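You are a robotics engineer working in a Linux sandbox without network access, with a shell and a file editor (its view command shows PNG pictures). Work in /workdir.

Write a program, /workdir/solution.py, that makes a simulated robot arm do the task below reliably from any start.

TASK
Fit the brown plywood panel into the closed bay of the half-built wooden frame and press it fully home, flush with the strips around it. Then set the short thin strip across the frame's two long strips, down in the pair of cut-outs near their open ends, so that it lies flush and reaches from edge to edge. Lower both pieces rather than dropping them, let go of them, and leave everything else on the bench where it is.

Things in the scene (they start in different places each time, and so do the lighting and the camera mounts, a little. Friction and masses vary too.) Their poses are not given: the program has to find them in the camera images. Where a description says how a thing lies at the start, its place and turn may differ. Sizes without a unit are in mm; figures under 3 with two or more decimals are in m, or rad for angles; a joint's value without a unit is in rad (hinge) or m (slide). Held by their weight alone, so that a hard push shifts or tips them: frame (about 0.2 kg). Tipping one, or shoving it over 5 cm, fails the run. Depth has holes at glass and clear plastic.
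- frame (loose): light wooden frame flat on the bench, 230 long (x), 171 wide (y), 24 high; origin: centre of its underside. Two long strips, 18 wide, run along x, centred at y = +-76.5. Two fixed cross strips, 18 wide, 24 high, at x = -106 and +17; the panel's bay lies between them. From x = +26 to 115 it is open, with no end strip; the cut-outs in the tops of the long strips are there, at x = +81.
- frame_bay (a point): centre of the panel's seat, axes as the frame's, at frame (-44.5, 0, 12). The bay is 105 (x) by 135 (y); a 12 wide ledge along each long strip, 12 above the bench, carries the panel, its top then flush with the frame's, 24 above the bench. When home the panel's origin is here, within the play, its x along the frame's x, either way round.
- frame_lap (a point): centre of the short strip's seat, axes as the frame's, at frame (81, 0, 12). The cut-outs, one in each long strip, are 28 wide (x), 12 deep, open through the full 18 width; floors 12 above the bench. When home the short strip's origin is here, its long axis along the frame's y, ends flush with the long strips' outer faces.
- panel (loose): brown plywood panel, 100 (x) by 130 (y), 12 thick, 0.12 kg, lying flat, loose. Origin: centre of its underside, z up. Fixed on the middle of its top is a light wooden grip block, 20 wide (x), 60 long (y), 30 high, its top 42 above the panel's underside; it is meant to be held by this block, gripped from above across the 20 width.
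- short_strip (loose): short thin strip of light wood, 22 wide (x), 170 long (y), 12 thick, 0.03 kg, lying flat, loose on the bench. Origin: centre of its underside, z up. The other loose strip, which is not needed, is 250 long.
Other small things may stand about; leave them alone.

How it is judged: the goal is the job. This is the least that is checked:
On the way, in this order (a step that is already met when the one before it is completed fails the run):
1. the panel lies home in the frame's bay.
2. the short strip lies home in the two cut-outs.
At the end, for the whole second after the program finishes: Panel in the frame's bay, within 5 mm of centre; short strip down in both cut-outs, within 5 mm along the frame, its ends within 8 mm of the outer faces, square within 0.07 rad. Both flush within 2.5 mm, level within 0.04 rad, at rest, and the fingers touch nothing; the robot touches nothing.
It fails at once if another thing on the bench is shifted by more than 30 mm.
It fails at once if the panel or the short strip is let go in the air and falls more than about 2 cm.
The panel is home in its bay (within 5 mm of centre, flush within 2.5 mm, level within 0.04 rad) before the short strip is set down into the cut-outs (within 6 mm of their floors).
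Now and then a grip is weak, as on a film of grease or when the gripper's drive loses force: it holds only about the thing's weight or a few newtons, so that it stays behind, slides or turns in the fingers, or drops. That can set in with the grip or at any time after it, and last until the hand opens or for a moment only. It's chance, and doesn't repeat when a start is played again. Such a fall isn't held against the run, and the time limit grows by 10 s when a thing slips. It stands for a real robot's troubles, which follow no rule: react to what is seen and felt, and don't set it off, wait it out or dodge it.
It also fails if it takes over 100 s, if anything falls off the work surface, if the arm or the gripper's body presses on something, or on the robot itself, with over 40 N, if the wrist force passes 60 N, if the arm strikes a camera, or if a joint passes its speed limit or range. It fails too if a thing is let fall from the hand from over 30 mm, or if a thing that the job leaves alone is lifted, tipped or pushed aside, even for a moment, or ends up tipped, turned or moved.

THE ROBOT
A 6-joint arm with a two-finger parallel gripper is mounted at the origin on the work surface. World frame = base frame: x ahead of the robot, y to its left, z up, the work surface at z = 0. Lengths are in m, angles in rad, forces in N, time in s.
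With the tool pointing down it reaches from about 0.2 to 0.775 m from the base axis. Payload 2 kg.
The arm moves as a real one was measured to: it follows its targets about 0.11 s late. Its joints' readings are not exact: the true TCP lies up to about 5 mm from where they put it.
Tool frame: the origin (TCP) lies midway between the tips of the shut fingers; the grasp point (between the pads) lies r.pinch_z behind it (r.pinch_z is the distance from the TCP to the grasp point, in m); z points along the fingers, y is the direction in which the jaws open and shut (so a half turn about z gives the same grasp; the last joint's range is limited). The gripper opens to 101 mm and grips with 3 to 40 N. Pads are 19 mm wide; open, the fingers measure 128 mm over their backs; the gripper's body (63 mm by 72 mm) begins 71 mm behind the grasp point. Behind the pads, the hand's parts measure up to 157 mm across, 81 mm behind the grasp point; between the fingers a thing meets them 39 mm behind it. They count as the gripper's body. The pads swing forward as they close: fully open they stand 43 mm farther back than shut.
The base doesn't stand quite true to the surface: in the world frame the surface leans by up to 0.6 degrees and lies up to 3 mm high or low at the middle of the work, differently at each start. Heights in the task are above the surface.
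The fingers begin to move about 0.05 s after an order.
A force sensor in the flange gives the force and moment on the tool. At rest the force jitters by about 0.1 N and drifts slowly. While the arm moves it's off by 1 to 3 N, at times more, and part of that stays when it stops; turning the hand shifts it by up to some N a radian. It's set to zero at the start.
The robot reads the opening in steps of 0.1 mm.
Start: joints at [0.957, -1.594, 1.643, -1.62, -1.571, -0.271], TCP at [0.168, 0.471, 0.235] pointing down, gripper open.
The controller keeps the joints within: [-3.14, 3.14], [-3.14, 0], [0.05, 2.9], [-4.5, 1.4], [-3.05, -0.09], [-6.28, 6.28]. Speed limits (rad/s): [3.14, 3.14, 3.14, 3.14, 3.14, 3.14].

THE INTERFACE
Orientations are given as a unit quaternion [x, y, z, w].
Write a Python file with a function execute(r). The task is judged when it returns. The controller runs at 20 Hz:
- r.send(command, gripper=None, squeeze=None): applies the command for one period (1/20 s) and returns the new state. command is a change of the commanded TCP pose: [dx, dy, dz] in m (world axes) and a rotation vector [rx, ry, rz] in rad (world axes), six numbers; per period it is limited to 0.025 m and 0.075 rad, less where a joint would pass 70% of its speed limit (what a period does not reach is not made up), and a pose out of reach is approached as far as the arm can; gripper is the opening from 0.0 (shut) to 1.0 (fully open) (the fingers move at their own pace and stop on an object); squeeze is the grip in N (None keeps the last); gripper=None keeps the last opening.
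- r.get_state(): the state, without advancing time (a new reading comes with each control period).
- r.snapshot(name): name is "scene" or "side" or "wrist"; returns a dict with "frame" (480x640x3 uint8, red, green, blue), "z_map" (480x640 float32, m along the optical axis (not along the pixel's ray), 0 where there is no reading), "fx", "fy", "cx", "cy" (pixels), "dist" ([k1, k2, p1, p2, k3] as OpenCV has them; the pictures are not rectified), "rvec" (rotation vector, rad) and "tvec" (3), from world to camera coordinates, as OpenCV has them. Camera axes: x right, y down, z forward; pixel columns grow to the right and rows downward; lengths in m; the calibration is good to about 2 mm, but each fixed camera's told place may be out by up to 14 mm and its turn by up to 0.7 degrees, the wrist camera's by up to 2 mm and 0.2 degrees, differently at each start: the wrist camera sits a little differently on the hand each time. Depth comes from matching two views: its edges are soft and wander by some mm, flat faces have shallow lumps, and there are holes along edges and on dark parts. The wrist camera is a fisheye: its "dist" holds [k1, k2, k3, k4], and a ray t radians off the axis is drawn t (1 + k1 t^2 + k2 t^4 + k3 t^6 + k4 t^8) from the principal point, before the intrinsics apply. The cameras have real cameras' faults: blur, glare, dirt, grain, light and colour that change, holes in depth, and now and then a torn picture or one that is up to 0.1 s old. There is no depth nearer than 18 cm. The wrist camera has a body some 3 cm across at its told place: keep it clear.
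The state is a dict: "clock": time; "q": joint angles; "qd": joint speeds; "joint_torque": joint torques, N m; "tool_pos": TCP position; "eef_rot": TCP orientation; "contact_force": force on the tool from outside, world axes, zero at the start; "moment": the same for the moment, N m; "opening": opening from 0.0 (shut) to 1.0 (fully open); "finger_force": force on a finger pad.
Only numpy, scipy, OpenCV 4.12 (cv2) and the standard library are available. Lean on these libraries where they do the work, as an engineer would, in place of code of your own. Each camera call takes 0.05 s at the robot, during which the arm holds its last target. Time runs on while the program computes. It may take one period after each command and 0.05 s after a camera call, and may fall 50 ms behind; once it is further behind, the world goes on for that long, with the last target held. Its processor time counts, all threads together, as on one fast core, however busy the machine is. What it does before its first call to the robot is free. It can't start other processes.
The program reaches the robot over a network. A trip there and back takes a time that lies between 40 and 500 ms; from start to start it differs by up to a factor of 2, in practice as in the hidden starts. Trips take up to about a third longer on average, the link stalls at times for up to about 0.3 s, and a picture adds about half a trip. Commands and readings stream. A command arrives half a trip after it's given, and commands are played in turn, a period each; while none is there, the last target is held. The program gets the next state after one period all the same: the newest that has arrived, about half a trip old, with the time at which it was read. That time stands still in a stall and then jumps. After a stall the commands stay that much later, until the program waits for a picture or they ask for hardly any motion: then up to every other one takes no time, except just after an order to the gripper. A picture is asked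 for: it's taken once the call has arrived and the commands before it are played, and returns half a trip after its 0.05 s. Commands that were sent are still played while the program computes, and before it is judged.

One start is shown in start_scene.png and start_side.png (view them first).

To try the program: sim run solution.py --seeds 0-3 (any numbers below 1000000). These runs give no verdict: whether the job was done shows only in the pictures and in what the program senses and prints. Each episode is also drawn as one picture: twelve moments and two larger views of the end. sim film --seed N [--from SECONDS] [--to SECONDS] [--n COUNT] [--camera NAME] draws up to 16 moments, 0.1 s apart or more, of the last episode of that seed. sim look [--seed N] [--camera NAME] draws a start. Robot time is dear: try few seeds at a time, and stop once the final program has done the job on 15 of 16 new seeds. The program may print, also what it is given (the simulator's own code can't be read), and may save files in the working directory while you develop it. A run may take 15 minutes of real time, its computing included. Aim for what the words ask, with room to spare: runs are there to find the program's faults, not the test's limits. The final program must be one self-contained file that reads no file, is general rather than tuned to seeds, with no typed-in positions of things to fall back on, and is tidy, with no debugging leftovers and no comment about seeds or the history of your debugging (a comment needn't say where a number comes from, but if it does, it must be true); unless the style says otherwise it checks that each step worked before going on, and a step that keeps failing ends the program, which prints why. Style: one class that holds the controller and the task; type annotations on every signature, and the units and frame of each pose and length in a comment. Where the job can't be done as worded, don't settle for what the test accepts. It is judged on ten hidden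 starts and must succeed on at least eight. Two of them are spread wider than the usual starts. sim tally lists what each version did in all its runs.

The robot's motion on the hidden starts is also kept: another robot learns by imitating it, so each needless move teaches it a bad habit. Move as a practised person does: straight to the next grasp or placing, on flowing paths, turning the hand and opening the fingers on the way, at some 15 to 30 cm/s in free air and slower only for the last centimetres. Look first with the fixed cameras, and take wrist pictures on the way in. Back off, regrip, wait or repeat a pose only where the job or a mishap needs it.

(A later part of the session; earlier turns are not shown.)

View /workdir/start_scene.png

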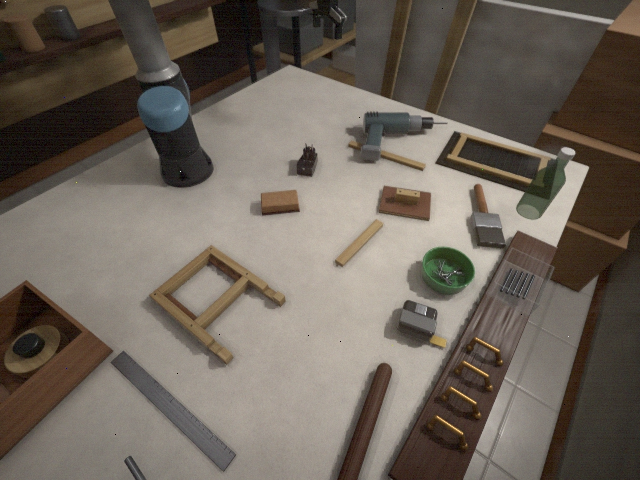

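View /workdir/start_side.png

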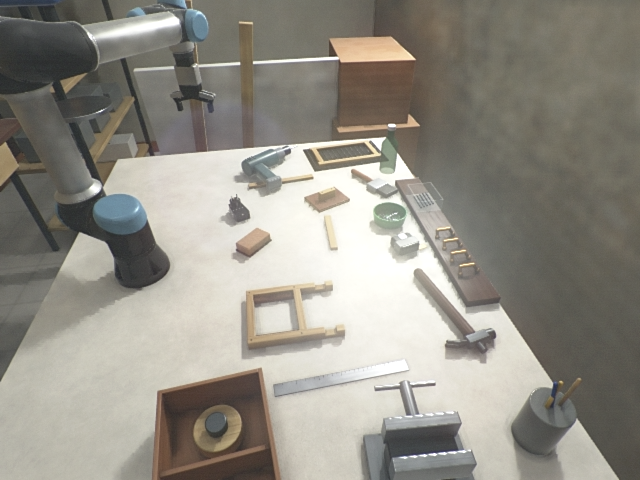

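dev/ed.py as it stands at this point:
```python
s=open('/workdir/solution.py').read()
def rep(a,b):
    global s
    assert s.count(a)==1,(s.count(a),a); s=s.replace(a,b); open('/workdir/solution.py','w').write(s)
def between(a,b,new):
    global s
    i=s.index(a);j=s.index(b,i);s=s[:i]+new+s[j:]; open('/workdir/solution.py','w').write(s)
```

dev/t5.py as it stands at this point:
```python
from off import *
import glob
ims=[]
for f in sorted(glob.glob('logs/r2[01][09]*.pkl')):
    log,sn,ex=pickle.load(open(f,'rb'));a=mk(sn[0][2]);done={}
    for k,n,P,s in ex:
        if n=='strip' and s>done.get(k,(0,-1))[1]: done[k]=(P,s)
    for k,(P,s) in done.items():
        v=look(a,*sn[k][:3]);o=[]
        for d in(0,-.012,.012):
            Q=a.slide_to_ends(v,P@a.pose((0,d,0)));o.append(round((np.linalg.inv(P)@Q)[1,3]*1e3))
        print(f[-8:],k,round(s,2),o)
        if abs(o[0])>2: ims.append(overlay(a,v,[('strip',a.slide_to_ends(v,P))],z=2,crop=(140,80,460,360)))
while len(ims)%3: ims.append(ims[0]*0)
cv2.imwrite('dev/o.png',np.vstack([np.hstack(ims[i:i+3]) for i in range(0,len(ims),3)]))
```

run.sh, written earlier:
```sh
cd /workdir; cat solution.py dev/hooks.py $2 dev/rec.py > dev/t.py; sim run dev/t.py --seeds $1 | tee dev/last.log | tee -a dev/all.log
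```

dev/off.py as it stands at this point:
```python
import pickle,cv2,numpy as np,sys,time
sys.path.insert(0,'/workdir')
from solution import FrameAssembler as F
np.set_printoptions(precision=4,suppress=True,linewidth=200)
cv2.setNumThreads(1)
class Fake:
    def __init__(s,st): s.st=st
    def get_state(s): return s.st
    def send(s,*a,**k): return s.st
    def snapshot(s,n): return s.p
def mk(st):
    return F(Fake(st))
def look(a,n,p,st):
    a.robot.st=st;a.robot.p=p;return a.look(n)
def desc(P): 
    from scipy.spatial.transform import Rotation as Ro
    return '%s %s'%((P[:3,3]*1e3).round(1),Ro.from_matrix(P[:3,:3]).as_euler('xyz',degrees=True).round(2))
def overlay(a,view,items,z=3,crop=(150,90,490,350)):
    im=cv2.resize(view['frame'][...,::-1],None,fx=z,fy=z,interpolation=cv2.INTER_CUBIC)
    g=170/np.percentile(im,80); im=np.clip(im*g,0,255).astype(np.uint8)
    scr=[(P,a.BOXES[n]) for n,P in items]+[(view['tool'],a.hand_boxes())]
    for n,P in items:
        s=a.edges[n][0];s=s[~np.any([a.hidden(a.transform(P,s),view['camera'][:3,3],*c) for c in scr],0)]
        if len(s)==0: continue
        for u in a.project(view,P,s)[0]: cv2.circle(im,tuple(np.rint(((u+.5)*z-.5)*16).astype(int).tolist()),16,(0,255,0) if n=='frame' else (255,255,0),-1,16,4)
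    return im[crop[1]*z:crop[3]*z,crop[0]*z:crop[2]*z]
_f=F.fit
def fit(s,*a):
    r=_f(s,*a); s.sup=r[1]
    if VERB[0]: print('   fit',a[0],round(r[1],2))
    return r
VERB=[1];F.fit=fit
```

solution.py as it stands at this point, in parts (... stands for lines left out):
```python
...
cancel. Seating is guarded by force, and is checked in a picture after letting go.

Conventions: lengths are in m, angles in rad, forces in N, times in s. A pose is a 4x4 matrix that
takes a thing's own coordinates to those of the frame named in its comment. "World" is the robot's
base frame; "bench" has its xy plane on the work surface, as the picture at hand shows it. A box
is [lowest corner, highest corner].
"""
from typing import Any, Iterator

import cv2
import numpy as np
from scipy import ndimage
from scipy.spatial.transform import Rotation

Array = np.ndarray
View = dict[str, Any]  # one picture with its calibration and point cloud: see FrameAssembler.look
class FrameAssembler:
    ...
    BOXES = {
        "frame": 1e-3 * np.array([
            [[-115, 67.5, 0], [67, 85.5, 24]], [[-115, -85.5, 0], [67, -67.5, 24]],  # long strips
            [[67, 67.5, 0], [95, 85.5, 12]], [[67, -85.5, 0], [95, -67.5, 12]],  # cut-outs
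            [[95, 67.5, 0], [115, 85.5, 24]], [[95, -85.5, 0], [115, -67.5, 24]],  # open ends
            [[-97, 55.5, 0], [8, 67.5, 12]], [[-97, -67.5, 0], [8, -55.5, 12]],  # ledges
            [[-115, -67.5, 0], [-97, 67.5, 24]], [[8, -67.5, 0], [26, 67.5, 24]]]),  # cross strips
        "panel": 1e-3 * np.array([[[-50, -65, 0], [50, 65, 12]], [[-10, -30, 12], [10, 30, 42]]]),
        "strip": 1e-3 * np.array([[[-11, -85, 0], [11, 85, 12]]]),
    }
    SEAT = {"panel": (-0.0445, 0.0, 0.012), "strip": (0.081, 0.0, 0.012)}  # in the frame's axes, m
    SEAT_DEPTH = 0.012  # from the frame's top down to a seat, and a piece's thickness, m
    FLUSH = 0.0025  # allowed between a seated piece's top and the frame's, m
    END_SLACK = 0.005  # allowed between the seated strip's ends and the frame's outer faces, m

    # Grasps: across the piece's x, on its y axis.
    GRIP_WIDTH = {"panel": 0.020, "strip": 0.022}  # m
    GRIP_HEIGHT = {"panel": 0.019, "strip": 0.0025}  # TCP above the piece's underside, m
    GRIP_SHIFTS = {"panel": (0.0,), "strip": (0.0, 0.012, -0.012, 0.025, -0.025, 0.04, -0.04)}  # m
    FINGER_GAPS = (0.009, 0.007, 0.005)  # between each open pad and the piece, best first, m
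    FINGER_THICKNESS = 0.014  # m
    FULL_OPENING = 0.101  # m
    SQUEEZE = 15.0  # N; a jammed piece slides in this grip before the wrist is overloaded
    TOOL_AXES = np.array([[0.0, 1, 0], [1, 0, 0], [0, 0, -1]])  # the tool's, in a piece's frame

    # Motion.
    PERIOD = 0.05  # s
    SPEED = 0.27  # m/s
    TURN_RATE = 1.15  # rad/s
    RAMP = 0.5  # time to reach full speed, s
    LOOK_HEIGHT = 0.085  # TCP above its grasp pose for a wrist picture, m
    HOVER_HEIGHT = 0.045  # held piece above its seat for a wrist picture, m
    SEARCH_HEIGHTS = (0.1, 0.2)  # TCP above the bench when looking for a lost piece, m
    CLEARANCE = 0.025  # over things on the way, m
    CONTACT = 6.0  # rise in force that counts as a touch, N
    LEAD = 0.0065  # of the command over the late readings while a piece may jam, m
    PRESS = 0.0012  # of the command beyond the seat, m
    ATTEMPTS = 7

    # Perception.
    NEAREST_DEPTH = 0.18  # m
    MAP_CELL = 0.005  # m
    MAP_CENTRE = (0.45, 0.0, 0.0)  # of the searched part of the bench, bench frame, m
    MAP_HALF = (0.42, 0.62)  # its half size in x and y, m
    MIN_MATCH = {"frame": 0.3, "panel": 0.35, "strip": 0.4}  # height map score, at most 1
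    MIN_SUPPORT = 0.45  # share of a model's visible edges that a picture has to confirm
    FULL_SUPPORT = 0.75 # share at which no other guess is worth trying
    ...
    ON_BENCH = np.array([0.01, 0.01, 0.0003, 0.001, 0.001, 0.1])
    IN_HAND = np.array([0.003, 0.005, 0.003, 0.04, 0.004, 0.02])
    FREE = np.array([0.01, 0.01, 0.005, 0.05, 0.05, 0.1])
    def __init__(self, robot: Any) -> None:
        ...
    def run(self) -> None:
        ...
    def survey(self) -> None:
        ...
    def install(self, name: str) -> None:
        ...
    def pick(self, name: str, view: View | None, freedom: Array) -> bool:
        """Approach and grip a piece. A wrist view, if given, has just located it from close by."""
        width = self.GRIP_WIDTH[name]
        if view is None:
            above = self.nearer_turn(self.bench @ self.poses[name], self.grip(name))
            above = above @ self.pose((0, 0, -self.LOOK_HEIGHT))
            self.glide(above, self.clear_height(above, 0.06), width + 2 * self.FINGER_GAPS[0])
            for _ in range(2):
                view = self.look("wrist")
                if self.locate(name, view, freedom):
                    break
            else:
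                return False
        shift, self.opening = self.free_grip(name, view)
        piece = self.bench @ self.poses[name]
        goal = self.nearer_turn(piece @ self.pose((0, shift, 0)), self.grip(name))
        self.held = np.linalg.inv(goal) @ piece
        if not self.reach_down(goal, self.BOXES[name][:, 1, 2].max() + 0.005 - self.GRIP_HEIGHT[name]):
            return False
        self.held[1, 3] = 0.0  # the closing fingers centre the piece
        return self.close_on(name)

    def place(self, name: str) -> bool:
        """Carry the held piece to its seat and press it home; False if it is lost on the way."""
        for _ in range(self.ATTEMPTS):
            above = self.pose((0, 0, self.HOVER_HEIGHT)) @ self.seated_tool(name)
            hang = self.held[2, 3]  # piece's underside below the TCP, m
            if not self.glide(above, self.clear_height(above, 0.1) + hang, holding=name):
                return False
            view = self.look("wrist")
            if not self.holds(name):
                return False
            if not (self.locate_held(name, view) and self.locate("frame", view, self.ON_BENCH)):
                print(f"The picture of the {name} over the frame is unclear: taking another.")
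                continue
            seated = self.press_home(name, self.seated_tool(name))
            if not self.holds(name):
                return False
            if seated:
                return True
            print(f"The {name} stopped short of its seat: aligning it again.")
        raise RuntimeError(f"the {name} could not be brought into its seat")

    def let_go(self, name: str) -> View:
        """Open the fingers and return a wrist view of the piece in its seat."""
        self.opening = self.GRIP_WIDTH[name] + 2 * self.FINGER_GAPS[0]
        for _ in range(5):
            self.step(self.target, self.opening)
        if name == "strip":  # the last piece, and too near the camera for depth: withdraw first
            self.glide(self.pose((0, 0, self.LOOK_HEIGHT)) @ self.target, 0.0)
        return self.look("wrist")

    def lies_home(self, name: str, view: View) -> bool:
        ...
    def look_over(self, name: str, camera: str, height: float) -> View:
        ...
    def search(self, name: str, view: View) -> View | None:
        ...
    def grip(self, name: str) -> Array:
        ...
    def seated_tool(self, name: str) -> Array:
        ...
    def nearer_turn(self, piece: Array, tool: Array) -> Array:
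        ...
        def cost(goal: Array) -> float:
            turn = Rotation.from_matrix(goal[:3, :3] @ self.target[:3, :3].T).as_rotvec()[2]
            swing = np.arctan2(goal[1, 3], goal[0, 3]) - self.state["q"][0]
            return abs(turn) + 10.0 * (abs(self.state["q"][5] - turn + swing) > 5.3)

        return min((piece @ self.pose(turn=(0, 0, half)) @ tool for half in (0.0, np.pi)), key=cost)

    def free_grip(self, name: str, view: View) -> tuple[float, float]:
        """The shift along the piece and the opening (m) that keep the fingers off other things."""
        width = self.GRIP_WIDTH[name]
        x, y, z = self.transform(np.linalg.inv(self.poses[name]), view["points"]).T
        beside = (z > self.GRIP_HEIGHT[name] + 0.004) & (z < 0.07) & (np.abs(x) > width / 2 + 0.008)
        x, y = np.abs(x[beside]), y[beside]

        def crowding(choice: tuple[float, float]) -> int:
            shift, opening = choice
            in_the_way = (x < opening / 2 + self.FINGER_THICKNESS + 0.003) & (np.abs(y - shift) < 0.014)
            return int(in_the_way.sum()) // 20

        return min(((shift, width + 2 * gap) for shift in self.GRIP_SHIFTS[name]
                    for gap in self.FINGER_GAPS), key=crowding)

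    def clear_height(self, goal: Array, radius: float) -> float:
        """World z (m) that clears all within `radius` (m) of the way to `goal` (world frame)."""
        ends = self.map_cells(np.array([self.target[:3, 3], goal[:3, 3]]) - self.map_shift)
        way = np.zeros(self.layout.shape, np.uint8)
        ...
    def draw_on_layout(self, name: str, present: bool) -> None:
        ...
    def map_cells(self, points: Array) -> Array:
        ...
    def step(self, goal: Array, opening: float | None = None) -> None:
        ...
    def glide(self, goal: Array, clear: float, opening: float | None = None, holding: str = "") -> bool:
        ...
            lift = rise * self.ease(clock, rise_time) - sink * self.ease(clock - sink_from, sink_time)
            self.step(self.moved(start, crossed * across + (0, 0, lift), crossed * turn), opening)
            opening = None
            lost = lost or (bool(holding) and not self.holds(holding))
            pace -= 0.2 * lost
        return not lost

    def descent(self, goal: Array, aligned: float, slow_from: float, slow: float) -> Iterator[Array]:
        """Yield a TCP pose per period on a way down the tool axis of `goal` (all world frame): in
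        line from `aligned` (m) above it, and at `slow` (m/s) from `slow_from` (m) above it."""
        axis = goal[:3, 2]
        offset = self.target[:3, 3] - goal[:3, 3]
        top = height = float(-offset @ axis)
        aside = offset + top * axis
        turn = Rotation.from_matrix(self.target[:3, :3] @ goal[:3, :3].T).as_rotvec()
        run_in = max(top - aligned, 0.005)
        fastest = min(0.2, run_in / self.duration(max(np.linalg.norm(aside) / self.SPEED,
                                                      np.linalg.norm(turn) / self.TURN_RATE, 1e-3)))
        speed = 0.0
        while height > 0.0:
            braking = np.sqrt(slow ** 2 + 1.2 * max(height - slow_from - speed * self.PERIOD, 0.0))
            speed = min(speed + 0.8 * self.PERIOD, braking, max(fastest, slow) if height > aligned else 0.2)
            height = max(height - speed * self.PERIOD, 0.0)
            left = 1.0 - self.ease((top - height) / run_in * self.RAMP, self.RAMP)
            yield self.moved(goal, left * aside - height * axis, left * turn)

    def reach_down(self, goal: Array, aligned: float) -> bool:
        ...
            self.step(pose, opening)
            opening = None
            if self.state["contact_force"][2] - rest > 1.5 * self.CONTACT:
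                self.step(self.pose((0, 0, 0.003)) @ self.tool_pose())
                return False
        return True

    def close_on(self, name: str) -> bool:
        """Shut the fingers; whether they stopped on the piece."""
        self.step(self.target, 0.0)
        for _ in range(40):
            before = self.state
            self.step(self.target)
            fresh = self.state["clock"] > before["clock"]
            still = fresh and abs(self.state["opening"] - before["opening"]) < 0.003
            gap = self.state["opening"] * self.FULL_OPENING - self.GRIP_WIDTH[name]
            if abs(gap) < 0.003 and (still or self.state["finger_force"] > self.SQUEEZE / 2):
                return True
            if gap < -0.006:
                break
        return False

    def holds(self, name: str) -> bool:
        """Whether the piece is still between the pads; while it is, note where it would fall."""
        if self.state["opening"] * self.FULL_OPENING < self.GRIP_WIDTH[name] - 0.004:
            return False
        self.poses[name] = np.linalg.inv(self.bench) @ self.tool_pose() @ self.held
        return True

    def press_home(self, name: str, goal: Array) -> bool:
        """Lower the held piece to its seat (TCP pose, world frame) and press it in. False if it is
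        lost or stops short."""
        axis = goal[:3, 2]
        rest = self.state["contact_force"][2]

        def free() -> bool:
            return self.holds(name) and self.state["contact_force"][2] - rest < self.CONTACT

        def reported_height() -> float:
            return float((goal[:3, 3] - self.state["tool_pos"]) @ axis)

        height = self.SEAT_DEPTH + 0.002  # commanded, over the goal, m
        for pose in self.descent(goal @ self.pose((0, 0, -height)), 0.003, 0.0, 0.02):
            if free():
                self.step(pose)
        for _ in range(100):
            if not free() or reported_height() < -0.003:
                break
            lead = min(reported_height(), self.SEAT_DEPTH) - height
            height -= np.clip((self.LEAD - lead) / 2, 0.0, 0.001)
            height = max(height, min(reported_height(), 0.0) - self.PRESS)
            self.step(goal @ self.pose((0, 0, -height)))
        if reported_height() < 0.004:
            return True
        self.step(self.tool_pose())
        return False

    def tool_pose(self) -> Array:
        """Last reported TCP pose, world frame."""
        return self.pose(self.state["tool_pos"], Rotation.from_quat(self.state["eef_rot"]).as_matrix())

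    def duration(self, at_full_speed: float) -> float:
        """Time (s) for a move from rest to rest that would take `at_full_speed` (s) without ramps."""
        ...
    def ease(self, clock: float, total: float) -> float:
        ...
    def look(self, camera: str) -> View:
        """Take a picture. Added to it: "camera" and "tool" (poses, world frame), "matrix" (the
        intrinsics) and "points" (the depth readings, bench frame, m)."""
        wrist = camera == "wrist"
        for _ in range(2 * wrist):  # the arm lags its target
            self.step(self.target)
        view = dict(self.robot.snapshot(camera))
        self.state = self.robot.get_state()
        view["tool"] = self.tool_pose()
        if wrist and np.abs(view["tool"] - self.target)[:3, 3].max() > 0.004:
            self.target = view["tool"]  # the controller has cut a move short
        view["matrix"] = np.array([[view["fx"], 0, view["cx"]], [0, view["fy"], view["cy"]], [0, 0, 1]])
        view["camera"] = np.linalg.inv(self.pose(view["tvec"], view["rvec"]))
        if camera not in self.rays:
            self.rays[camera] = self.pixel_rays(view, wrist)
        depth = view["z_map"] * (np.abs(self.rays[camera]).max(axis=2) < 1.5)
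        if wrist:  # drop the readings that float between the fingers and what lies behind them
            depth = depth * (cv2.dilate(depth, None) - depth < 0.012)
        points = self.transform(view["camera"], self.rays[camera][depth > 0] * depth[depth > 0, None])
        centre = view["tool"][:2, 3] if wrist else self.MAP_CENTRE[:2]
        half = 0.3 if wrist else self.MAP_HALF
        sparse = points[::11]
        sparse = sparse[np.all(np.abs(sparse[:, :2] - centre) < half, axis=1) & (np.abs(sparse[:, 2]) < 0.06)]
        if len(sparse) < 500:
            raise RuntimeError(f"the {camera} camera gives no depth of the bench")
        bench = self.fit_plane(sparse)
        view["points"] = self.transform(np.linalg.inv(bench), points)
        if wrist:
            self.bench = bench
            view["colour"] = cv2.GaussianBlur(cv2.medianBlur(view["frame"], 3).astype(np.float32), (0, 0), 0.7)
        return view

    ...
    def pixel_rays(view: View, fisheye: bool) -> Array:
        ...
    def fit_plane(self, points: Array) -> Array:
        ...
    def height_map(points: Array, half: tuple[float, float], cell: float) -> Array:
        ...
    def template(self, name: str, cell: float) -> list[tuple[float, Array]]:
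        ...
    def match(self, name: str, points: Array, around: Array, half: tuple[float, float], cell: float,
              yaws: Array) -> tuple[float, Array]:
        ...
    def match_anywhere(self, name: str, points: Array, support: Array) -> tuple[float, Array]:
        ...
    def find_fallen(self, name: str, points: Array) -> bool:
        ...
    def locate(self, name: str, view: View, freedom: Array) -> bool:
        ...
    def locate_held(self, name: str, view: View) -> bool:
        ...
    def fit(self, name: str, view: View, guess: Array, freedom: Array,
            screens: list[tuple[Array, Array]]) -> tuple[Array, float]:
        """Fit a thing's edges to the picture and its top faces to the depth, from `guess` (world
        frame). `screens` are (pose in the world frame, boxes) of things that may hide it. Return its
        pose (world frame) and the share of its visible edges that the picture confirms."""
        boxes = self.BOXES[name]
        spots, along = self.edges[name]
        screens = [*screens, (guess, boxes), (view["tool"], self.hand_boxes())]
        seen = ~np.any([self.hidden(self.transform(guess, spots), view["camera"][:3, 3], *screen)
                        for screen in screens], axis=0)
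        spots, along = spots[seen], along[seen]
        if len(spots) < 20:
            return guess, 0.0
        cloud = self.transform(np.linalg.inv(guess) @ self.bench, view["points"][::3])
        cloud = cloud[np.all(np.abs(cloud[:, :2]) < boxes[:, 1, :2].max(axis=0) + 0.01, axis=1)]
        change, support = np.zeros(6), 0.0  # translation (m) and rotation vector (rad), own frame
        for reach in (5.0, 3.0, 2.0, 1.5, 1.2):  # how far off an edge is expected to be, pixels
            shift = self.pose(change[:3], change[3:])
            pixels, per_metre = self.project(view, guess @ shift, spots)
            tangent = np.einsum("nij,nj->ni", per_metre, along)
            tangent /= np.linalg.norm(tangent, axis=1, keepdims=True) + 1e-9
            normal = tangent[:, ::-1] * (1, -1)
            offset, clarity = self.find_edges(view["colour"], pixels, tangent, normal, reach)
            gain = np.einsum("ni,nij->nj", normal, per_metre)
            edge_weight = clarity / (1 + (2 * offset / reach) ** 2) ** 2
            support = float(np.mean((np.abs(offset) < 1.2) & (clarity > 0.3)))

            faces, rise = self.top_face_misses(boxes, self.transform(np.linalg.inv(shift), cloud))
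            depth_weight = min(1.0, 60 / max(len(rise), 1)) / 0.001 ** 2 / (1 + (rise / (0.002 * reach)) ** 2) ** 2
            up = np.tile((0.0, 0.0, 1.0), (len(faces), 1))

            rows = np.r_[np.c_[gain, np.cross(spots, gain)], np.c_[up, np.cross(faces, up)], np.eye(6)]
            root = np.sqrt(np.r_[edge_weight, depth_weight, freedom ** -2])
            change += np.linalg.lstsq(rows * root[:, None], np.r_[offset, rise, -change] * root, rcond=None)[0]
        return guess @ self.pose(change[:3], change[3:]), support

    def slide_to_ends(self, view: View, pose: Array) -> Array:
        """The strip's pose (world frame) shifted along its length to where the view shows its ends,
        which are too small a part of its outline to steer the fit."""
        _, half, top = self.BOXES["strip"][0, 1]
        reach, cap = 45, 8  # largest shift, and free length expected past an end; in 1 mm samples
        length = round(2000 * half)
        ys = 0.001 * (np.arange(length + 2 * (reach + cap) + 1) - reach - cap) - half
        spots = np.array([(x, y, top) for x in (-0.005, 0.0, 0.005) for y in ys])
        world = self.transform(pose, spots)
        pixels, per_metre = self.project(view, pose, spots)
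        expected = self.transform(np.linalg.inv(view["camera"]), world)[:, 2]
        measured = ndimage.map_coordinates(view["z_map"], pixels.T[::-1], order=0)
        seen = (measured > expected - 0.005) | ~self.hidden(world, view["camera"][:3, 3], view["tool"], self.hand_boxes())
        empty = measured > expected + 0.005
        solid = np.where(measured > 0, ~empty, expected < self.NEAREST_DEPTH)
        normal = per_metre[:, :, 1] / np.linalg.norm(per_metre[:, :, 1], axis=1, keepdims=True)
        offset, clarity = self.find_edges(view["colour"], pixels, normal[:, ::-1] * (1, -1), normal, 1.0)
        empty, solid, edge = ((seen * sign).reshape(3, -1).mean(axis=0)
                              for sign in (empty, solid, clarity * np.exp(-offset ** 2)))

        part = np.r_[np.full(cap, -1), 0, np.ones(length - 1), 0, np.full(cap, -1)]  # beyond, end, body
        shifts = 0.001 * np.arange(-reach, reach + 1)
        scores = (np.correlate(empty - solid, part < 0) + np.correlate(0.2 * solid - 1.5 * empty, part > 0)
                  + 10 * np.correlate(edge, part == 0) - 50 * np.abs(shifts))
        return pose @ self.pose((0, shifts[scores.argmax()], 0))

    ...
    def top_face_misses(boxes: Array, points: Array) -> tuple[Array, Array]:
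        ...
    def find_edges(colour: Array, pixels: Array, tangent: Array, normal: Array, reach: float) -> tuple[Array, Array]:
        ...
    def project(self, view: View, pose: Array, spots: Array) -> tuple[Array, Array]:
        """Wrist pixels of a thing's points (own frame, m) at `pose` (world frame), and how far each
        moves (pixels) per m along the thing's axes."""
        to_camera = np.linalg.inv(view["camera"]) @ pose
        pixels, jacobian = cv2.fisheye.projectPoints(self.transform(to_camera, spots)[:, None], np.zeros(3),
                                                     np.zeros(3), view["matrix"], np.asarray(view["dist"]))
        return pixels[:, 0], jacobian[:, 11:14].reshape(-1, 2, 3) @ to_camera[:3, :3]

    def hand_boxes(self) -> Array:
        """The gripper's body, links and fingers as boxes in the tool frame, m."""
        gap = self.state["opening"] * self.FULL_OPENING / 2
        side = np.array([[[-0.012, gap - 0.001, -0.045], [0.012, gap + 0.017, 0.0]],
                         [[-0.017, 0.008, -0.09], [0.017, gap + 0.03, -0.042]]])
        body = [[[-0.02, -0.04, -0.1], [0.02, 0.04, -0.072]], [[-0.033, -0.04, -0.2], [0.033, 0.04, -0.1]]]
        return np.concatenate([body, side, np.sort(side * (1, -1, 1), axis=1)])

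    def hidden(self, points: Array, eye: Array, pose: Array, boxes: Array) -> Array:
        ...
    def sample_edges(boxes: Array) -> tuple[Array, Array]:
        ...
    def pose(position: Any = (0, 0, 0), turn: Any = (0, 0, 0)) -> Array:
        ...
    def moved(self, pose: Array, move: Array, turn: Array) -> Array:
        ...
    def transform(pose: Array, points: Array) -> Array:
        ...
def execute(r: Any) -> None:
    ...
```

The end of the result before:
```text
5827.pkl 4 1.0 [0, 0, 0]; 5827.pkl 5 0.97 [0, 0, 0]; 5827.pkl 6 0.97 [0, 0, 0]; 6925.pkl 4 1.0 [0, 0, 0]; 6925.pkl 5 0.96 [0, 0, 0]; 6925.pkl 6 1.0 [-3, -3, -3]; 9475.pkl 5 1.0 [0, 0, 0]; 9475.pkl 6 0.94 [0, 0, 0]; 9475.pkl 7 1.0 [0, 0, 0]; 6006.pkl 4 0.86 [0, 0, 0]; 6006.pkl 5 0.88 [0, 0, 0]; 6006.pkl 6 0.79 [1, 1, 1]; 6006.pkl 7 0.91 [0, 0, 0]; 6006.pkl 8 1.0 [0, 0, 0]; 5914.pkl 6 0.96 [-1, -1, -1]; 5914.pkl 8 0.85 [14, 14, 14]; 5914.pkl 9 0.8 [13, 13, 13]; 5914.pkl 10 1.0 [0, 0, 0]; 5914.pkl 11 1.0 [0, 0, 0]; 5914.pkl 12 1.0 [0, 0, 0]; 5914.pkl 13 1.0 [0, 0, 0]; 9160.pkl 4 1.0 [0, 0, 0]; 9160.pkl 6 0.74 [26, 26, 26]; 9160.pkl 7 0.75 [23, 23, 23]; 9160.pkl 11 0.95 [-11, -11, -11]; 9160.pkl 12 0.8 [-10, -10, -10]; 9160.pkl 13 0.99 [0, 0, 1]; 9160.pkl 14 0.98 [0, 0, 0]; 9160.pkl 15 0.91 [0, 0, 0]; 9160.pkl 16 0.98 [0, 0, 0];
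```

```bash
cd /workdir; python3 - <<'E'
import sys;sys.path.insert(0,'dev')
from ed import *
between('''        reach, cap = 45''','''        spots = np.array([(x, y, top)''','''        end = round(1000 * half)
        past = np.abs(np.arange(-end - 12, end + 13)) - end  # how far past an end each sample lies, mm
        shifts = 0.001 * np.arange(-45, 46)  # m
        ys = 0.001 * np.arange(-end - 57, end + 58)  # all samples, for any shift, m
''')
between('''        part = np.r_[np.full''','''        return pose @ self.pose((0, shifts''','''        # Depth is soft at an edge, so the last few mm are left to the colour.
        scores = (np.correlate(empty - solid, past > 3) + np.correlate(0.2 * solid - 1.5 * empty, past < -3)
                  + 10 * np.correlate(edge, past == 0) - 50 * np.abs(shifts))
''')
rep("END_SLACK = 0.005","END_SLACK = 0.006")
E
python3 dev/t5.py | awk '{printf "%s; ", $0}'
cat > dev/rim.py <<'E'

# ---- development only: miss the seat once per piece ----
_press=FrameAssembler.press_home
def _p(s,name,goal):
    done=s.__dict__.setdefault('_missed',set())
    if name not in done:
        done.add(name); goal=goal@s.pose((0,.006,0)); print('  FORCED MISS')
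    return _press(s,name,goal)
FrameAssembler.press_home=_p
E
bash dev/run.sh 11 dev/rim.py; bash dev/run.sh 6-8 dev/drop.py | grep -v free_grip
```

```text
5827.pkl 4 1.0 [0, 0, 0]; 5827.pkl 5 0.97 [0, 0, 0]; 5827.pkl 6 0.97 [0, 0, 0]; 6925.pkl 4 1.0 [0, 0, 0]; 6925.pkl 5 0.96 [0, 0, 0]; 6925.pkl 6 1.0 [-3, -3, -3]; 9475.pkl 5 1.0 [0, 0, 0]; 9475.pkl 6 0.94 [0, 0, 0]; 9475.pkl 7 1.0 [0, 0, 0]; 6006.pkl 4 0.86 [0, 0, 0]; 6006.pkl 5 0.88 [0, 0, 0]; 6006.pkl 6 0.79 [0, 0, 0]; 6006.pkl 7 0.91 [0, 0, 0]; 6006.pkl 8 1.0 [0, 0, 0]; 5914.pkl 6 0.96 [-1, -1, -1]; 5914.pkl 8 0.85 [14, 14, 14]; 5914.pkl 9 0.8 [13, 13, 13]; 5914.pkl 10 1.0 [0, 0, 0]; 5914.pkl 11 1.0 [0, 0, 0]; 5914.pkl 12 1.0 [0, 0, 0]; 5914.pkl 13 1.0 [0, 0, 0]; 9160.pkl 4 1.0 [0, 0, 0]; 9160.pkl 6 0.74 [27, 27, 27]; 9160.pkl 7 0.75 [26, 26, 26]; 9160.pkl 11 0.95 [-11, -11, -11]; 9160.pkl 12 0.8 [-10, -10, -10]; 9160.pkl 13 0.99 [0, 0, 0]; 9160.pkl 14 0.98 [0, 0, 0]; 9160.pkl 15 0.91 [0, 0, 0]; 9160.pkl 16 0.98 [0, 0, 0]; seed 11: ran (25.34 s, 1.18 s of it while the program computed)
  peaks (forces smoothed over 0.04 s; joint_speed as a share of its limit): {'wrist_N': 29.47, 'joint_speed': 0.48}
  printed:
    0.24 survey    m0.60 m0.55 m0.82
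    2.60 locate panel True [349.1 248.8  -0.1] [-0.01 -0.   37.46] m0.75 0.95
    2.60 free_grip panel  (0.0, 0.038)
    4.01 close_on panel True 19.6 mm 13.6 N held [-0.  0. 19.] [180.   0.  90.]
    7.11 locate_held panel True [ 0.9  1.  18.4] [179.75  -0.01  89.97] 0.82
    7.11 locate frame True [ 470.2 -209.3   -0.1] [  0.     0.01 -14.28] m0.39 0.94
      FORCED MISS
    8.26 press_home panel False from 7.11 h 11.3 F 12.2
    The panel stopped short of its seat: aligning it again.
    9.24 locate_held panel True [ 1.1  2.2 18.8] [179.43   0.8   90.35] 0.71 0.84
    9.24 locate frame True [ 472.1 -209.7   -0.1] [  0.01   0.01 -14.4 ] m0.43 0.91
    11.06 press_home panel True from 9.24 h -0.2 F 13.1
    11.81 locate frame True [ 472.4 -209.8   -0.2] [ -0.     0.01 -14.41] m0.34 0.9
    11.81 lies_home panel True ERR [ 0. -0.  0.] [ 0.  0. -0.] n 6235 med 0.1 p80 0.9
    The panel is home.
    14.38 locate strip True [565.5  63.2  -0.1] [  0.    -0.   114.26] m0.80 1.0
    14.38 free_grip strip  (0.0, 0.039999999999999994)
    15.74 close_on strip True 21.3 mm 12.9 N held [0.  0.  2.5] [-180.    0.  -90.]
    18.11 locate_held strip True [-0.1  1.5  2.9] [-179.69    0.03  -90.43] 0.97
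    18.11 locate frame True [ 472.5 -211.7   -0.2] [  0.    -0.01 -14.11] m0.33 0.97
      FORCED MISS
    19.24 press_home strip False from 18.11 h 11.4 F 15.9
    The strip stopped short of its seat: aligning it again.
    20.26 locate_held strip True [-0.4  2.5  3.2] [-179.4    -0.04  -90.91] 0.9
    20.26 locate frame True [ 472.7 -211.7   -0.2] [  0.    -0.03 -14.08] m0.34 0.92
    22.18 press_home strip True from 20.26 h -0.8 F 6.4
    23.74 locate frame True [ 472.5 -211.5   -0.1] [  0.01  -0.04 -14.13] m0.35 0.95
    23.74 locate strip True [ 550.6 -230.8   11.7] [ -0.04   1.27 -14.58] m0.81 1.0
    23.74 lies_home strip True ERR [-0.5  0.4 -0.2] [-0.05  1.31 -0.44] n 1567 med -0.2 p80 0.9
    The strip is home.
    LOG /workdir/logs/r21198861369.pkl
seed 11 drawn, picture: /workdir/pics/film_23_11.png
1 run
seed 6: ran (34.19 s, 1.58 s of it while the program computed)
  peaks (forces smoothed over 0.04 s; joint_speed as a share of its limit): {'wrist_N': 18.92, 'joint_speed': 0.4}
  printed:
    0.24 survey    m0.54 m0.73 m0.79
    3.81 locate panel True [607.6  72.7  -0. ] [-0.    0.   75.55] m0.78 0.88
    5.28 close_on panel True 19.5 mm 14.1 N held [ 0.  0. 19.] [180.   0.  90.]
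      FORCED DROP panel 0.13737989932176628
    The panel slipped from the fingers: looking for it again.
    8.54 locate frame True [ 528.1 -194.5   -0. ] [-0.   -0.01 -3.27] m0.28 0.78
    8.54 lies_home panel False ERR [29.7 75.8 45. ] [-0.    0.   24.51] n 3166 med -23.7 p80 24.3
    8.54 find_fallen panel True  m0.18 m0.75
    8.54 search panel  [534.9 -81.4  17.7] [-10.68   6.91  29.35]
    9.96 locate panel True [535.3 -82.3  17.9] [-10.31   7.47  32.21] m0.74 0.96
    11.44 close_on panel True 19.5 mm 15.2 N held [-0.  0. 19.] [180.   0.  90.]
    13.31 locate_held panel True [ 1.9  1.2 19. ] [179.81   0.04  89.73] 0.71 0.71 0.78
    13.31 locate frame True [ 527.4 -194.6   -0. ] [-0.01 -0.   -3.37] m0.41 0.91
    15.38 press_home panel True from 13.31 h 0.1 F 16.0
    16.09 locate frame True [ 528.  -194.9   -0. ] [-0.03 -0.01 -3.35] m0.35 0.89
    16.09 lies_home panel True ERR [0. 0. 0.] [ 0.  0. -0.] n 6005 med 0.0 p80 0.9
    The panel is home.
    19.29 locate strip True [647.6 253.   -0.1] [-0.   0.  64.8] m0.79 1.0
    20.82 close_on strip True 21.3 mm 13.7 N held [-0.   0.   2.5] [180.   0.  90.]
      FORCED DROP strip 0.07702385978163723
    The strip slipped from the fingers: looking for it again.
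    25.16 locate frame True [ 527.9 -196.3   -0. ] [-0.03 -0.03 -3.1 ] m0.32 0.84
    25.16 lies_home strip False ERR [ 1.  45.6 48.1] [0.   0.01 6.46] n 1180 med -6.6 p80 13.7
    25.16 find_fallen strip True  m0.20 m0.79
    25.16 locate strip True [ 615.2 -141.2   10.9] [ 7.42 -0.09 -1.25] m0.85 0.98
    25.16 search strip  [ 615.2 -141.2   10.9] [ 7.42 -0.09 -1.25]
    26.90 close_on strip True 21.3 mm 14.0 N held [12.   0.   2.5] [180.   0.  90.]
    28.30 locate_held strip True [12.5  1.1  2.7] [179.78  -0.03  89.47] 0.94
    28.30 locate frame True [ 527.1 -196.5   -0. ] [-0.02 -0.04 -3.46] m0.35 0.91
    31.08 press_home strip True from 28.30 h -3.0 F 3.2
    32.59 locate frame True [ 527.  -196.3    0. ] [-0.02 -0.05 -3.47] m0.39 0.9
    32.59 locate strip True [ 607.2 -201.2   11.9] [-0.08  1.01 -3.77] m0.84 1.0
    32.59 lies_home strip True ERR [-0.6 -0.1 -0.2] [-0.05  1.06 -0.3 ] n 1655 med -0.2 p80 0.9
    The strip is home.
    LOG /workdir/logs/r21236605015.pkl
seed 7: ran (23.52 s, 1.12 s of it while the program computed)
  peaks (forces smoothed over 0.04 s; joint_speed as a share of its limit): {'wrist_N': 17.12, 'joint_speed': 0.51}
  printed:
    0.22 survey    m0.56 m0.65 m0.80
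    3.58 locate panel True [597.7  90.5  -0.1] [  0.01   0.   117.11] m0.76 0.93
    4.95 close_on panel True 19.5 mm 14.7 N held [ 0.  0. 19.] [-180.    0.  -90.]
      FORCED DROP panel 0.13823436395088703
    The panel slipped from the fingers: looking for it again.
    7.90 locate frame True [ 567.6 -103.4   -0.1] [ 0.    0.01 -7.97] m0.33 0.81
    7.90 lies_home panel False ERR [21.9 90.4 43.7] [  0.     0.01 154.6 ] n 1327 med -23.7 p80 24.3
    7.90 find_fallen panel True  m0.19 m0.70
    7.90 search panel  [569.3  20.4  16. ] [ 10.07   6.21 140.55]
    9.18 locate panel True [568.9  18.3  16.3] [  9.92   6.66 137.85] m0.75 0.98
    10.58 close_on panel True 19.5 mm 14.6 N held [ 0.  0. 19.] [180.   0. -90.]
    12.46 locate_held panel True [ 1.7 -0.3 24. ] [179.91   0.04 -89.85] 0.78
    12.46 locate frame True [ 567.5 -103.5   -0.2] [ 0.01  0.   -7.87] m0.42 0.87
    14.19 press_home panel True from 12.46 h -0.1 F 16.0
    14.92 locate frame True [ 568.4 -103.6   -0.2] [ 0.    0.01 -7.97] m0.38 0.87
    14.92 lies_home panel True ERR [0. 0. 0.] [-0.  0.  0.] n 7730 med 0.1 p80 0.9
    The panel is home.
    17.02 locate strip True [440.1  67.8  -0.2] [  0.    -0.   152.36] m0.67 1.0
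    18.39 close_on strip True 21.3 mm 13.2 N held [0.  0.  2.5] [180.   0. -90.]
      FORCED DROP strip 0.008216166470421652
    The strip slipped from the fingers: looking for it again.
    21.93 locate frame True [ 568.1 -105.8   -0.1] [-0.01  0.   -7.74] m0.26 0.96
    21.93 locate strip True [ 649.7 -114.6   11.7] [ 0.04  0.88 -8.2 ] m0.79 1.0
    21.93 lies_home strip True ERR [ 1.   2.2 -0.1] [ 0.04  0.88 -0.46] n 1522 med -0.1 p80 0.9
    The strip is home.
    LOG /workdir/logs/r21224977717.pkl
seed 8: ran (37.43 s, 1.79 s of it while the program computed)
  peaks (forces smoothed over 0.04 s; joint_speed as a share of its limit): {'wrist_N': 17.09, 'joint_speed': 0.21}
  printed:
    0.24 survey    m0.64 m0.60 m0.70
    3.08 locate panel True [466.  261.   -0.1] [ 0.    0.01 82.24] m0.77 0.88
    4.45 close_on panel True 19.5 mm 15.7 N held [ 0.  0. 19.] [-180.    0.  -90.]
      FORCED DROP panel 0.14468812040088544
    The panel slipped from the fingers: looking for it again.
    8.36 locate frame True [ 547.5 -203.9   -0.2] [-0.    0.    0.82] m0.63 0.83
    8.36 lies_home panel False ERR [-7.3 84.  45.1] [ 0.   -0.   14.65] n 6960 med -23.5 p80 24.2
    8.36 find_fallen panel True  m0.18 m0.56
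    8.36 search panel  [490.  -80.6  15.8] [-10.93   3.71  19.65]
    9.79 locate panel True [490.9 -80.6  15.7] [-10.77   4.64  23.92] m0.77 0.88
    11.26 close_on panel True 19.5 mm 14.5 N held [ 0.  0. 19.] [-180.    0.  -90.]
    The panel slipped from the fingers: looking for it again.
    13.57 locate frame True [ 547.6 -204.2   -0.3] [-0.    0.01  0.91] m0.59 0.82
    13.57 lies_home panel False ERR [-10.5 124.3  24.3] [-10.72   4.64  22.97] n 6766 med -23.5 p80 24.2
    13.57 find_fallen panel True  m0.22 m0.64
    13.57 locate panel True [487.3 -80.3  15.8] [-10.57   4.64  23.8 ] m0.75 0.85
    13.57 search panel  [487.3 -80.3  15.8] [-10.57   4.64  23.8 ]
    15.44 close_on panel True 19.5 mm 14.7 N held [-0.  0. 19.] [180.   0. -90.]
    17.20 locate_held panel True [ 0.2  0.  19.9] [179.83  -0.02 -89.86] 0.79
    17.20 locate frame True [ 547.4 -204.    -0.1] [-0.01  0.01  0.69] m0.40 0.97
    19.07 press_home panel True from 17.20 h -0.2 F 13.0
    19.79 locate frame True [ 547.5 -204.1   -0.2] [-0.    0.01  0.66] m0.31 0.98
    19.79 lies_home panel True ERR [-0. -0.  0.] [-0.  0.  0.] n 6274 med 0.1 p80 0.9
    The panel is home.
    22.88 locate strip True [645.2 227.   -0.1] [-0.01  0.   60.62] m0.71 0.97
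    24.20 close_on strip True 21.4 mm 11.0 N held [-0.   0.   2.5] [-180.    0.  -90.]
      FORCED DROP strip 0.08244029553585697
    The strip slipped from the fingers: looking for it again.
    28.39 locate frame True [ 547.5 -205.2   -0.2] [-0.01 -0.02  0.88] m0.44 0.93
    28.39 lies_home strip False ERR [ 1.1 29.3 51.5] [0.01 0.03 3.78] n 1564 med -4.4 p80 23.5
    28.39 find_fallen strip True  m0.22 m0.69
    28.39 search strip  [ 630.  -133.9   12. ] [3.64 0.15 0.  ]
    29.64 locate strip True [ 630.5 -134.3   11.9] [ 3.91 -1.1   0.91] m0.83 1.0
    31.04 close_on strip True 21.2 mm 15.1 N held [-25.    0.    2.5] [180.   0. -90.]
    32.52 locate_held strip True [-25.    0.    5.3] [176.34   0.02 -90.05] 1.0
    32.52 locate frame True [ 547.6 -205.2   -0.1] [-0.   -0.04  0.64] m0.38 0.76
    34.35 press_home strip True from 32.52 h -0.4 F 10.4
    35.84 locate frame True [ 547.6 -204.6   -0.1] [ 0.01 -0.05  0.87] m0.39 0.75
    35.84 locate strip True [ 629.  -205.    11.8] [-0.09 -1.29  0.37] m0.78 0.99
    35.84 lies_home strip True ERR [ 0.4 -1.5 -0.2] [-0.1  -1.24 -0.5 ] n 1399 med -0.2 p80 0.9
    The strip is home.
    LOG /workdir/logs/r21244122974.pkl
seed 6 drawn, picture: /workdir/pics/film_26_6.png
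seed 7 drawn, picture: /workdir/pics/film_26_7.png
seed 8 drawn, picture: /workdir/pics/film_26_8.png
3 run
```

```bash
cd /workdir; cat > dev/slips.py <<'E'
import pickle,numpy as np,sys,glob
errs=[]
for f in sys.argv[1:]:
    log,sn,_=pickle.load(open(f,'rb'));t0=None;o=[]
    c=sn[0][2]['tool_pos']+np.cumsum([d[:3] for d,g,s in log],0)
    errs+=[np.abs(st['tool_pos']-c[k-1]).max()*1e3 for n,p,st,k in sn if k]
    for d,g,s in log:
        op=s['opening']*101
        if t0 is None and 18.5<op<22.5 and s['finger_force']>8: t0=s['clock'];w=None;mn=99
        elif t0 is not None:
            if 18.5<op<22.3 and s['finger_force']<7:
                mn=min(mn,s['finger_force'])
                if w is None:w=s['clock']-t0
            if op<17.5 or op>24: 
                o.append('[%s %.1f%s]'%('lost' if op<18 else 'open',s['clock']-t0,'' if w is None or s['clock']-t0-w<.12 else ' weak@%.2f min %.1f'%(w,mn)));t0=None
    print(f[-8:],*o)
print(np.percentile(errs,[50,90,99,100]))
E
python3 dev/slips.py logs/r2[01][0-9]*.pkl
```

```text
8459.pkl [open 9.6]
8456.pkl [open 5.1]
5683.pkl [open 6.1]
2264.pkl [open 5.6 weak@4.98 min 0.0]
5827.pkl [open 4.6] [open 4.9]
6925.pkl [open 5.2] [open 5.0]
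9475.pkl [lost 0.7 weak@0.27 min 3.5] [open 5.4 weak@4.78 min 0.0] [open 5.5]
6006.pkl [open 5.9] [lost 0.6 weak@0.19 min 1.5] [lost 0.7 weak@0.21 min 0.0] [open 5.3]
5914.pkl [open 2.2] [open 3.9] [open 2.0] [open 3.9] [open 3.4]
9160.pkl [lost 3.2] [open 2.1] [open 4.9] [open 3.8] [open 3.6]
1369.pkl [open 7.4] [open 6.9]
7717.pkl [open 1.1] [open 4.0] [open 1.9]
5015.pkl [open 1.5] [open 4.2] [open 2.4] [open 4.5]
2974.pkl [open 2.1] [lost 0.8 weak@0.25 min 5.9] [open 4.0] [open 2.3] [open 3.7 weak@0.20 min 0.7]
[0.02193333 0.11168481 0.14494448 0.23700712]
```

```bash
cd /workdir; python3 - <<'E'
import sys;sys.path.insert(0,'dev')
from ed import *
rep('{"panel": 0.019, "strip": 0.0025}','{"panel": 0.015, "strip": 0.0025}')
rep('''    HOVER_HEIGHT = 0.045  # held piece above its seat for a wrist picture, m
''','''    HOVER_HEIGHT = {"panel": 0.027, "strip": 0.038}  # held piece above its seat for a picture, m
    SLOW_HEIGHT = 0.024  # from here down to its seat it may jam, or fall under the fingers, m
''')
rep('''    FINGER_THICKNESS = 0.014  # m
''','')
rep("# of the command over the late readings while a piece may jam, m","# of the command over the late readings below that slow height, m")
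between('    def place(','    def let_go(','''    def place(self, name: str) -> bool:
        """Carry the held piece to its seat and press it home; False if it is lost on the way."""
        for _ in range(self.ATTEMPTS):
            above = self.pose((0, 0, self.HOVER_HEIGHT[name])) @ self.seated_tool(name)
            hang = self.held[2, 3]  # piece's underside below the TCP, m
            if not self.glide(above, self.clear_height(above, 0.1) + hang, holding=name):
                return False
            for _ in range(3):
                view = self.look("wrist")
                if not self.holds(name):
                    return False
                if self.locate_held(name, view) & self.locate("frame", view, self.ON_BENCH):
                    break
            else:
                print(f"The pictures of the {name} over the frame are unclear: going by feel.")
            seated = self.press_home(name, self.seated_tool(name))
            if not self.holds(name):
                return False
            if seated:
                return True
            print(f"The {name} stopped short of its seat: aligning it again.")
        raise RuntimeError(f"the {name} could not be brought into its seat")

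''')
between('    def free_grip(','        return min(((shift, width','''    def free_grip(self, name: str, view: View) -> tuple[float, float]:
        """The shift along the piece and the opening (m) that keep the hand off other things."""
        width = self.GRIP_WIDTH[name]
        points = self.transform(np.linalg.inv(self.poses[name] @ self.grip(name)), view["points"])  # tool frame
        x, y, z = np.abs(points[:, 0]), np.abs(points[:, 1]), -points[:, 2]
        points = points[(x < 0.08) & (y > width / 2 + 0.008) & (y < 0.06) & (z > 0.004) & (z < 0.075), None]

        def crowding(choice: tuple[float, float]) -> int:
            shift, opening = choice
            low, high = (self.hand_boxes(opening) + (shift, 0, 0)).transpose(1, 0, 2)
            in_the_way = np.all(points < high + 0.002, axis=2) & np.all(points[..., :2] > low[:, :2] - 0.002, axis=2)
            return int(in_the_way.any(axis=1).sum()) // 20

''')
rep('''    def hand_boxes(self) -> Array:
        """The gripper's body, links and fingers as boxes in the tool frame, m."""
        gap = self.state["opening"] * self.FULL_OPENING / 2
''','''    def hand_boxes(self, opening: float) -> Array:
        """The gripper's body, links and fingers at an opening (m), as boxes in the tool frame, m."""
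        gap = opening / 2
''')
rep("gap + 0.017, 0.0]]","gap + 0.015, 0.0]]")
rep('''(view["tool"], self.hand_boxes())]''','''(view["tool"], view["hand"])]''')
rep('''view["tool"], self.hand_boxes())
''','''view["tool"], view["hand"])
''')
rep('''        view["tool"] = self.tool_pose()
''','''        view["tool"] = self.tool_pose()
        view["hand"] = self.hand_boxes(self.state["opening"] * self.FULL_OPENING)
''')
rep('''(poses, world frame), "matrix" (the
        intrinsics) and "points" (the depth readings, bench frame, m)."""''','''(poses, world frame), "hand" (boxes,
        tool frame), "matrix" (the intrinsics) and "points" (the depth readings, bench frame, m)."""''')
rep('''.max() > 0.004:
            self.target = view["tool"]  # the controller has cut a move short''','''.max() > 0.001:
            self.target = view["tool"]  # the controller has cut a move short, or a press has ended''')
between('    def descent(','    def close_on(','''    def misalignment(self, goal: Array) -> tuple[float, Array, Array, float]:
        """How the target stands to a TCP pose (world frame): its height (m) up that pose's tool axis,
        its offset (m) from the axis and its turn (rad) in world axes, and the time (s) to undo both."""
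        offset = self.target[:3, 3] - goal[:3, 3]
        height = float(-offset @ goal[:3, 2])
        aside = offset + height * goal[:3, 2]
        turn = Rotation.from_matrix(self.target[:3, :3] @ goal[:3, :3].T).as_rotvec()
        needed = max(np.linalg.norm(aside) / self.SPEED, np.linalg.norm(turn) / self.TURN_RATE)
        return height, aside, turn, max(self.duration(needed), 0.25)

    def reach_down(self, goal: Array, aligned: float) -> bool:
        """Lower the open fingers to a TCP pose (world frame), in line from `aligned` (m) above it.
        False if they meet something."""
        height, aside, turn, align_time = self.misalignment(goal)
        rest = self.state["contact_force"][2]
        unaligned_speed = max(height - aligned, 0.005) / align_time
        clock = speed = 0.0
        while height > 0.0:
            opening = None if clock else self.opening
            clock += self.PERIOD
            braking = np.sqrt(0.03 ** 2 + 1.2 * max(height - 0.003 - speed * self.PERIOD, 0.0))
            speed = min(speed + 0.8 * self.PERIOD, braking, 0.2, unaligned_speed if clock < align_time else 0.2)
            height = max(height - speed * self.PERIOD, 0.0)
            left = 1.0 - self.ease(clock, align_time)
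            self.step(self.moved(goal, left * aside - height * goal[:3, 2], left * turn), opening)
            if self.state["contact_force"][2] - rest > 1.5 * self.CONTACT:
                self.step(self.pose((0, 0, 0.003)) @ self.tool_pose())
                return False
        return True

''')
rep("self.BOXES[name][:, 1, 2].max() + 0.005 - self.GRIP_HEIGHT[name]","self.BOXES[name][:, 1, 2].max() + 0.01 - self.GRIP_HEIGHT[name]")
between('    def press_home(','    def tool_pose(','''    def press_home(self, name: str, goal: Array) -> bool:
        """Lower the held piece to its seat (TCP pose, world frame) and press it in. False if it is
        lost or stops short."""
        height, aside, turn, align_time = self.misalignment(goal)
        rest = self.state["contact_force"][2]
        speed = 0.0
        for clock in np.arange(self.PERIOD, 8.0, self.PERIOD):
            reported = float((goal[:3, 3] - self.state["tool_pos"]) @ goal[:3, 2])  # height, m
            if not self.holds(name) or self.state["contact_force"][2] - rest > self.CONTACT or reported < -0.003:
                break
            lead = min(reported, self.SLOW_HEIGHT) - height
            speed = min(speed + 0.6 * self.PERIOD, 0.02 + 6 * max(height - self.SLOW_HEIGHT, 0.0),
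                        10 * max(self.LEAD - lead, 0.0))
            lowest = min(height, self.SEAT_DEPTH + 0.003) if clock < align_time else min(reported, 0.0) - self.PRESS
            height = max(height - speed * self.PERIOD, lowest)
            left = 1.0 - self.ease(clock, align_time)
            self.step(self.moved(goal, left * aside - height * goal[:3, 2], left * turn))
        if reported < 0.004 and self.holds(name):
            return True
        self.step(self.tool_pose())
        return False

''')
rep("import Any, Iterator","import Any")
rep("from typing import Any\n","from typing import Any\n")
E
sed -i 's/a.hand_boxes()/view["hand"]/' dev/off.py
bash dev/run.sh 20-23 | grep -v "locate frame"
```

```text
seed 20: ran (22.12 s, 0.95 s of it while the program computed)
  peaks (forces smoothed over 0.04 s; joint_speed as a share of its limit): {'wrist_N': 37.19, 'joint_speed': 0.4}
  printed:
    0.28 survey    m0.63 m0.60 m0.84
    3.25 locate panel True [428.5 149.8  -0. ] [-0.    0.   43.04] m0.78 0.87
    3.25 free_grip panel  (0.0, 0.038)
    4.61 close_on panel True 19.7 mm 14.6 N held [-0.  0. 15.] [180.   0.  90.]
    7.36 locate_held panel True [ 1.5  0.3 13.1] [179.73  -0.02  89.87] 0.86
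    9.40 press_home panel True from 7.36 h 1.8 F 18.7
    10.16 lies_home panel True ERR [0. 0. 0.] [ 0.  0. -0.] n 3464 med 0.2 p80 1.0
    The panel is home.
    12.87 locate strip True [638.   69.7  -0. ] [ -0.01  -0.   171.48] m0.75 0.99
    12.87 free_grip strip  (0.0, 0.039999999999999994)
    14.23 close_on strip True 21.3 mm 13.3 N held [-0.   0.   2.5] [180.   0. -90.]
    16.67 locate_held strip True [0.3 0.9 2.3] [-179.79    0.03  -90.47] 1.0
    18.97 press_home strip True from 16.67 h -0.0 F 10.5
    20.51 locate strip True [ 571.2 -200.1   11.9] [0.02 1.06 1.35] m0.83 1.0
    20.51 lies_home strip True ERR [-0.5  0.5 -0.1] [ 0.04  1.09 -0.16] n 1561 med -0.1 p80 0.9
    The strip is home.
    LOG /workdir/logs/r21387707168.pkl
seed 21: ran (26.18 s, 0.89 s of it while the program computed)
  peaks (forces smoothed over 0.04 s; joint_speed as a share of its limit): {'wrist_N': 31.28, 'joint_speed': 0.3}
  printed:
    0.33 survey    m0.53 m0.63 m0.71
    3.49 locate panel True [499.7 124.5   0.1] [ -0.    -0.   135.32] m0.77 0.92
    3.49 free_grip panel  (0.0, 0.038)
    5.11 close_on panel True 19.7 mm 13.9 N held [ 0.  0. 15.] [180.   0. -90.]
    8.17 locate_held panel True [ 2.2  0.2 13.8] [-179.81    0.04  -90.7 ] 0.92
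    10.60 press_home panel True from 8.17 h 0.8 F 14.9
    11.43 lies_home panel True ERR [ 0.  0. -0.] [0. 0. 0.] n 3772 med 0.1 p80 1.0
    The panel is home.
    15.13 locate strip True [608.2 272.5  -0.1] [ 0.01  0.   37.32] m0.84 0.93
    15.13 free_grip strip  (0.0, 0.039999999999999994)
    16.60 close_on strip True 21.3 mm 13.8 N held [-0.   0.   2.5] [180.   0.  90.]
    20.17 locate_held strip True [-0.6  0.8  1.9] [179.42  -0.03  89.52] 0.94
    22.88 press_home strip True from 20.17 h 0.0 F 10.8
    24.52 locate strip True [ 516.5 -292.2   12. ] [  0.1    0.66 -12.44] m0.78 1.0
    24.52 lies_home strip True ERR [ 0.5  0.6 -0.1] [0.1  0.71 0.02] n 1557 med -0.1 p80 0.9
    The strip is home.
    LOG /workdir/logs/r21391546195.pkl
seed 22: ran (23.19 s, 0.92 s of it while the program computed)
  peaks (forces smoothed over 0.04 s; joint_speed as a share of its limit): {'wrist_N': 28.74, 'joint_speed': 0.24}
  printed:
    0.20 survey    m0.54 m0.62 m0.76
    2.77 locate panel True [469.7 252.2  -0. ] [-0.   -0.01  3.92] m0.73 0.95
    2.77 free_grip panel  (0.0, 0.038)
    4.15 close_on panel True 19.7 mm 13.6 N held [ 0.  0. 15.] [180.   0.  90.]
    7.48 locate_held panel True [ 1.3  0.5 13.9] [179.9   -0.05  89.79] 0.78
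    9.37 press_home panel True from 7.48 h 0.5 F 19.9
    10.02 lies_home panel True ERR [0. 0. 0.] [0. 0. 0.] n 3621 med 0.1 p80 1.0
    The panel is home.
    12.92 locate strip True [600.3 201.5  -0.1] [ 0.01  0.   24.32] m0.79 1.0
    12.92 free_grip strip  (0.0, 0.039999999999999994)
    14.29 close_on strip True 21.3 mm 14.0 N held [0.  0.  2.5] [180.   0.  90.]
    17.07 locate_held strip True [-0.4  1.1  2. ] [179.67  -0.03  89.26] 0.98
    20.12 press_home strip True from 17.07 h -3.0 F 1.2
    21.63 locate strip True [ 604.9 -186.3   12. ] [0.07 1.32 5.19] m0.83 1.0
    21.63 lies_home strip True ERR [-0.4  0.6 -0.2] [ 0.08  1.36 -0.32] n 1602 med -0.2 p80 0.9
    The strip is home.
    LOG /workdir/logs/r21393079190.pkl
seed 23: ran (21.32 s, 0.97 s of it while the program computed)
  peaks (forces smoothed over 0.04 s; joint_speed as a share of its limit): {'wrist_N': 36.54, 'joint_speed': 0.37}
  printed:
    0.21 survey    m0.53 m0.67 m0.81
    3.52 locate panel True [660.2 159.5  -0.1] [-0.01  0.   57.14] m0.74 0.92
    3.52 free_grip panel  (0.0, 0.038)
    4.84 close_on panel True 19.6 mm 14.0 N held [ 0.  0. 15.] [180.   0.  90.]
    7.73 locate_held panel True [ 0.8  0.5 19.3] [179.33  -0.    89.52] 0.82
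    9.38 press_home panel True from 7.73 h 0.9 F 19.7
    10.01 lies_home panel True ERR [0. 0. 0.] [-0.  0. -0.] n 6383 med 0.1 p80 0.9
    The panel is home.
    12.22 locate strip True [486.2  61.   -0.1] [  0.    -0.   160.15] m0.76 1.0
    12.22 free_grip strip  (0.0, 0.039999999999999994)
    13.71 close_on strip True 21.3 mm 13.6 N held [0.  0.  2.5] [-180.    0.  -90.]
    16.18 locate_held strip True [-0.1  1.   2.1] [-179.93    0.01  -90.48] 0.88
    18.26 press_home strip True from 16.18 h 0.2 F 11.5
    19.75 locate strip True [ 568.  -181.6   11.9] [ -0.12   1.33 -11.98] m0.78 1.0
    19.75 lies_home strip True ERR [ 0.2  0.5 -0.2] [-0.1   1.36 -0.28] n 1567 med -0.2 p80 0.9
    The strip is home.
    LOG /workdir/logs/r21389354148.pkl
seed 20 drawn, picture: /workdir/pics/film_30_20.png
seed 21 drawn, picture: /workdir/pics/film_30_21.png
seed 22 drawn, picture: /workdir/pics/film_30_22.png
seed 23 drawn, picture: /workdir/pics/film_30_23.png
4 run
```

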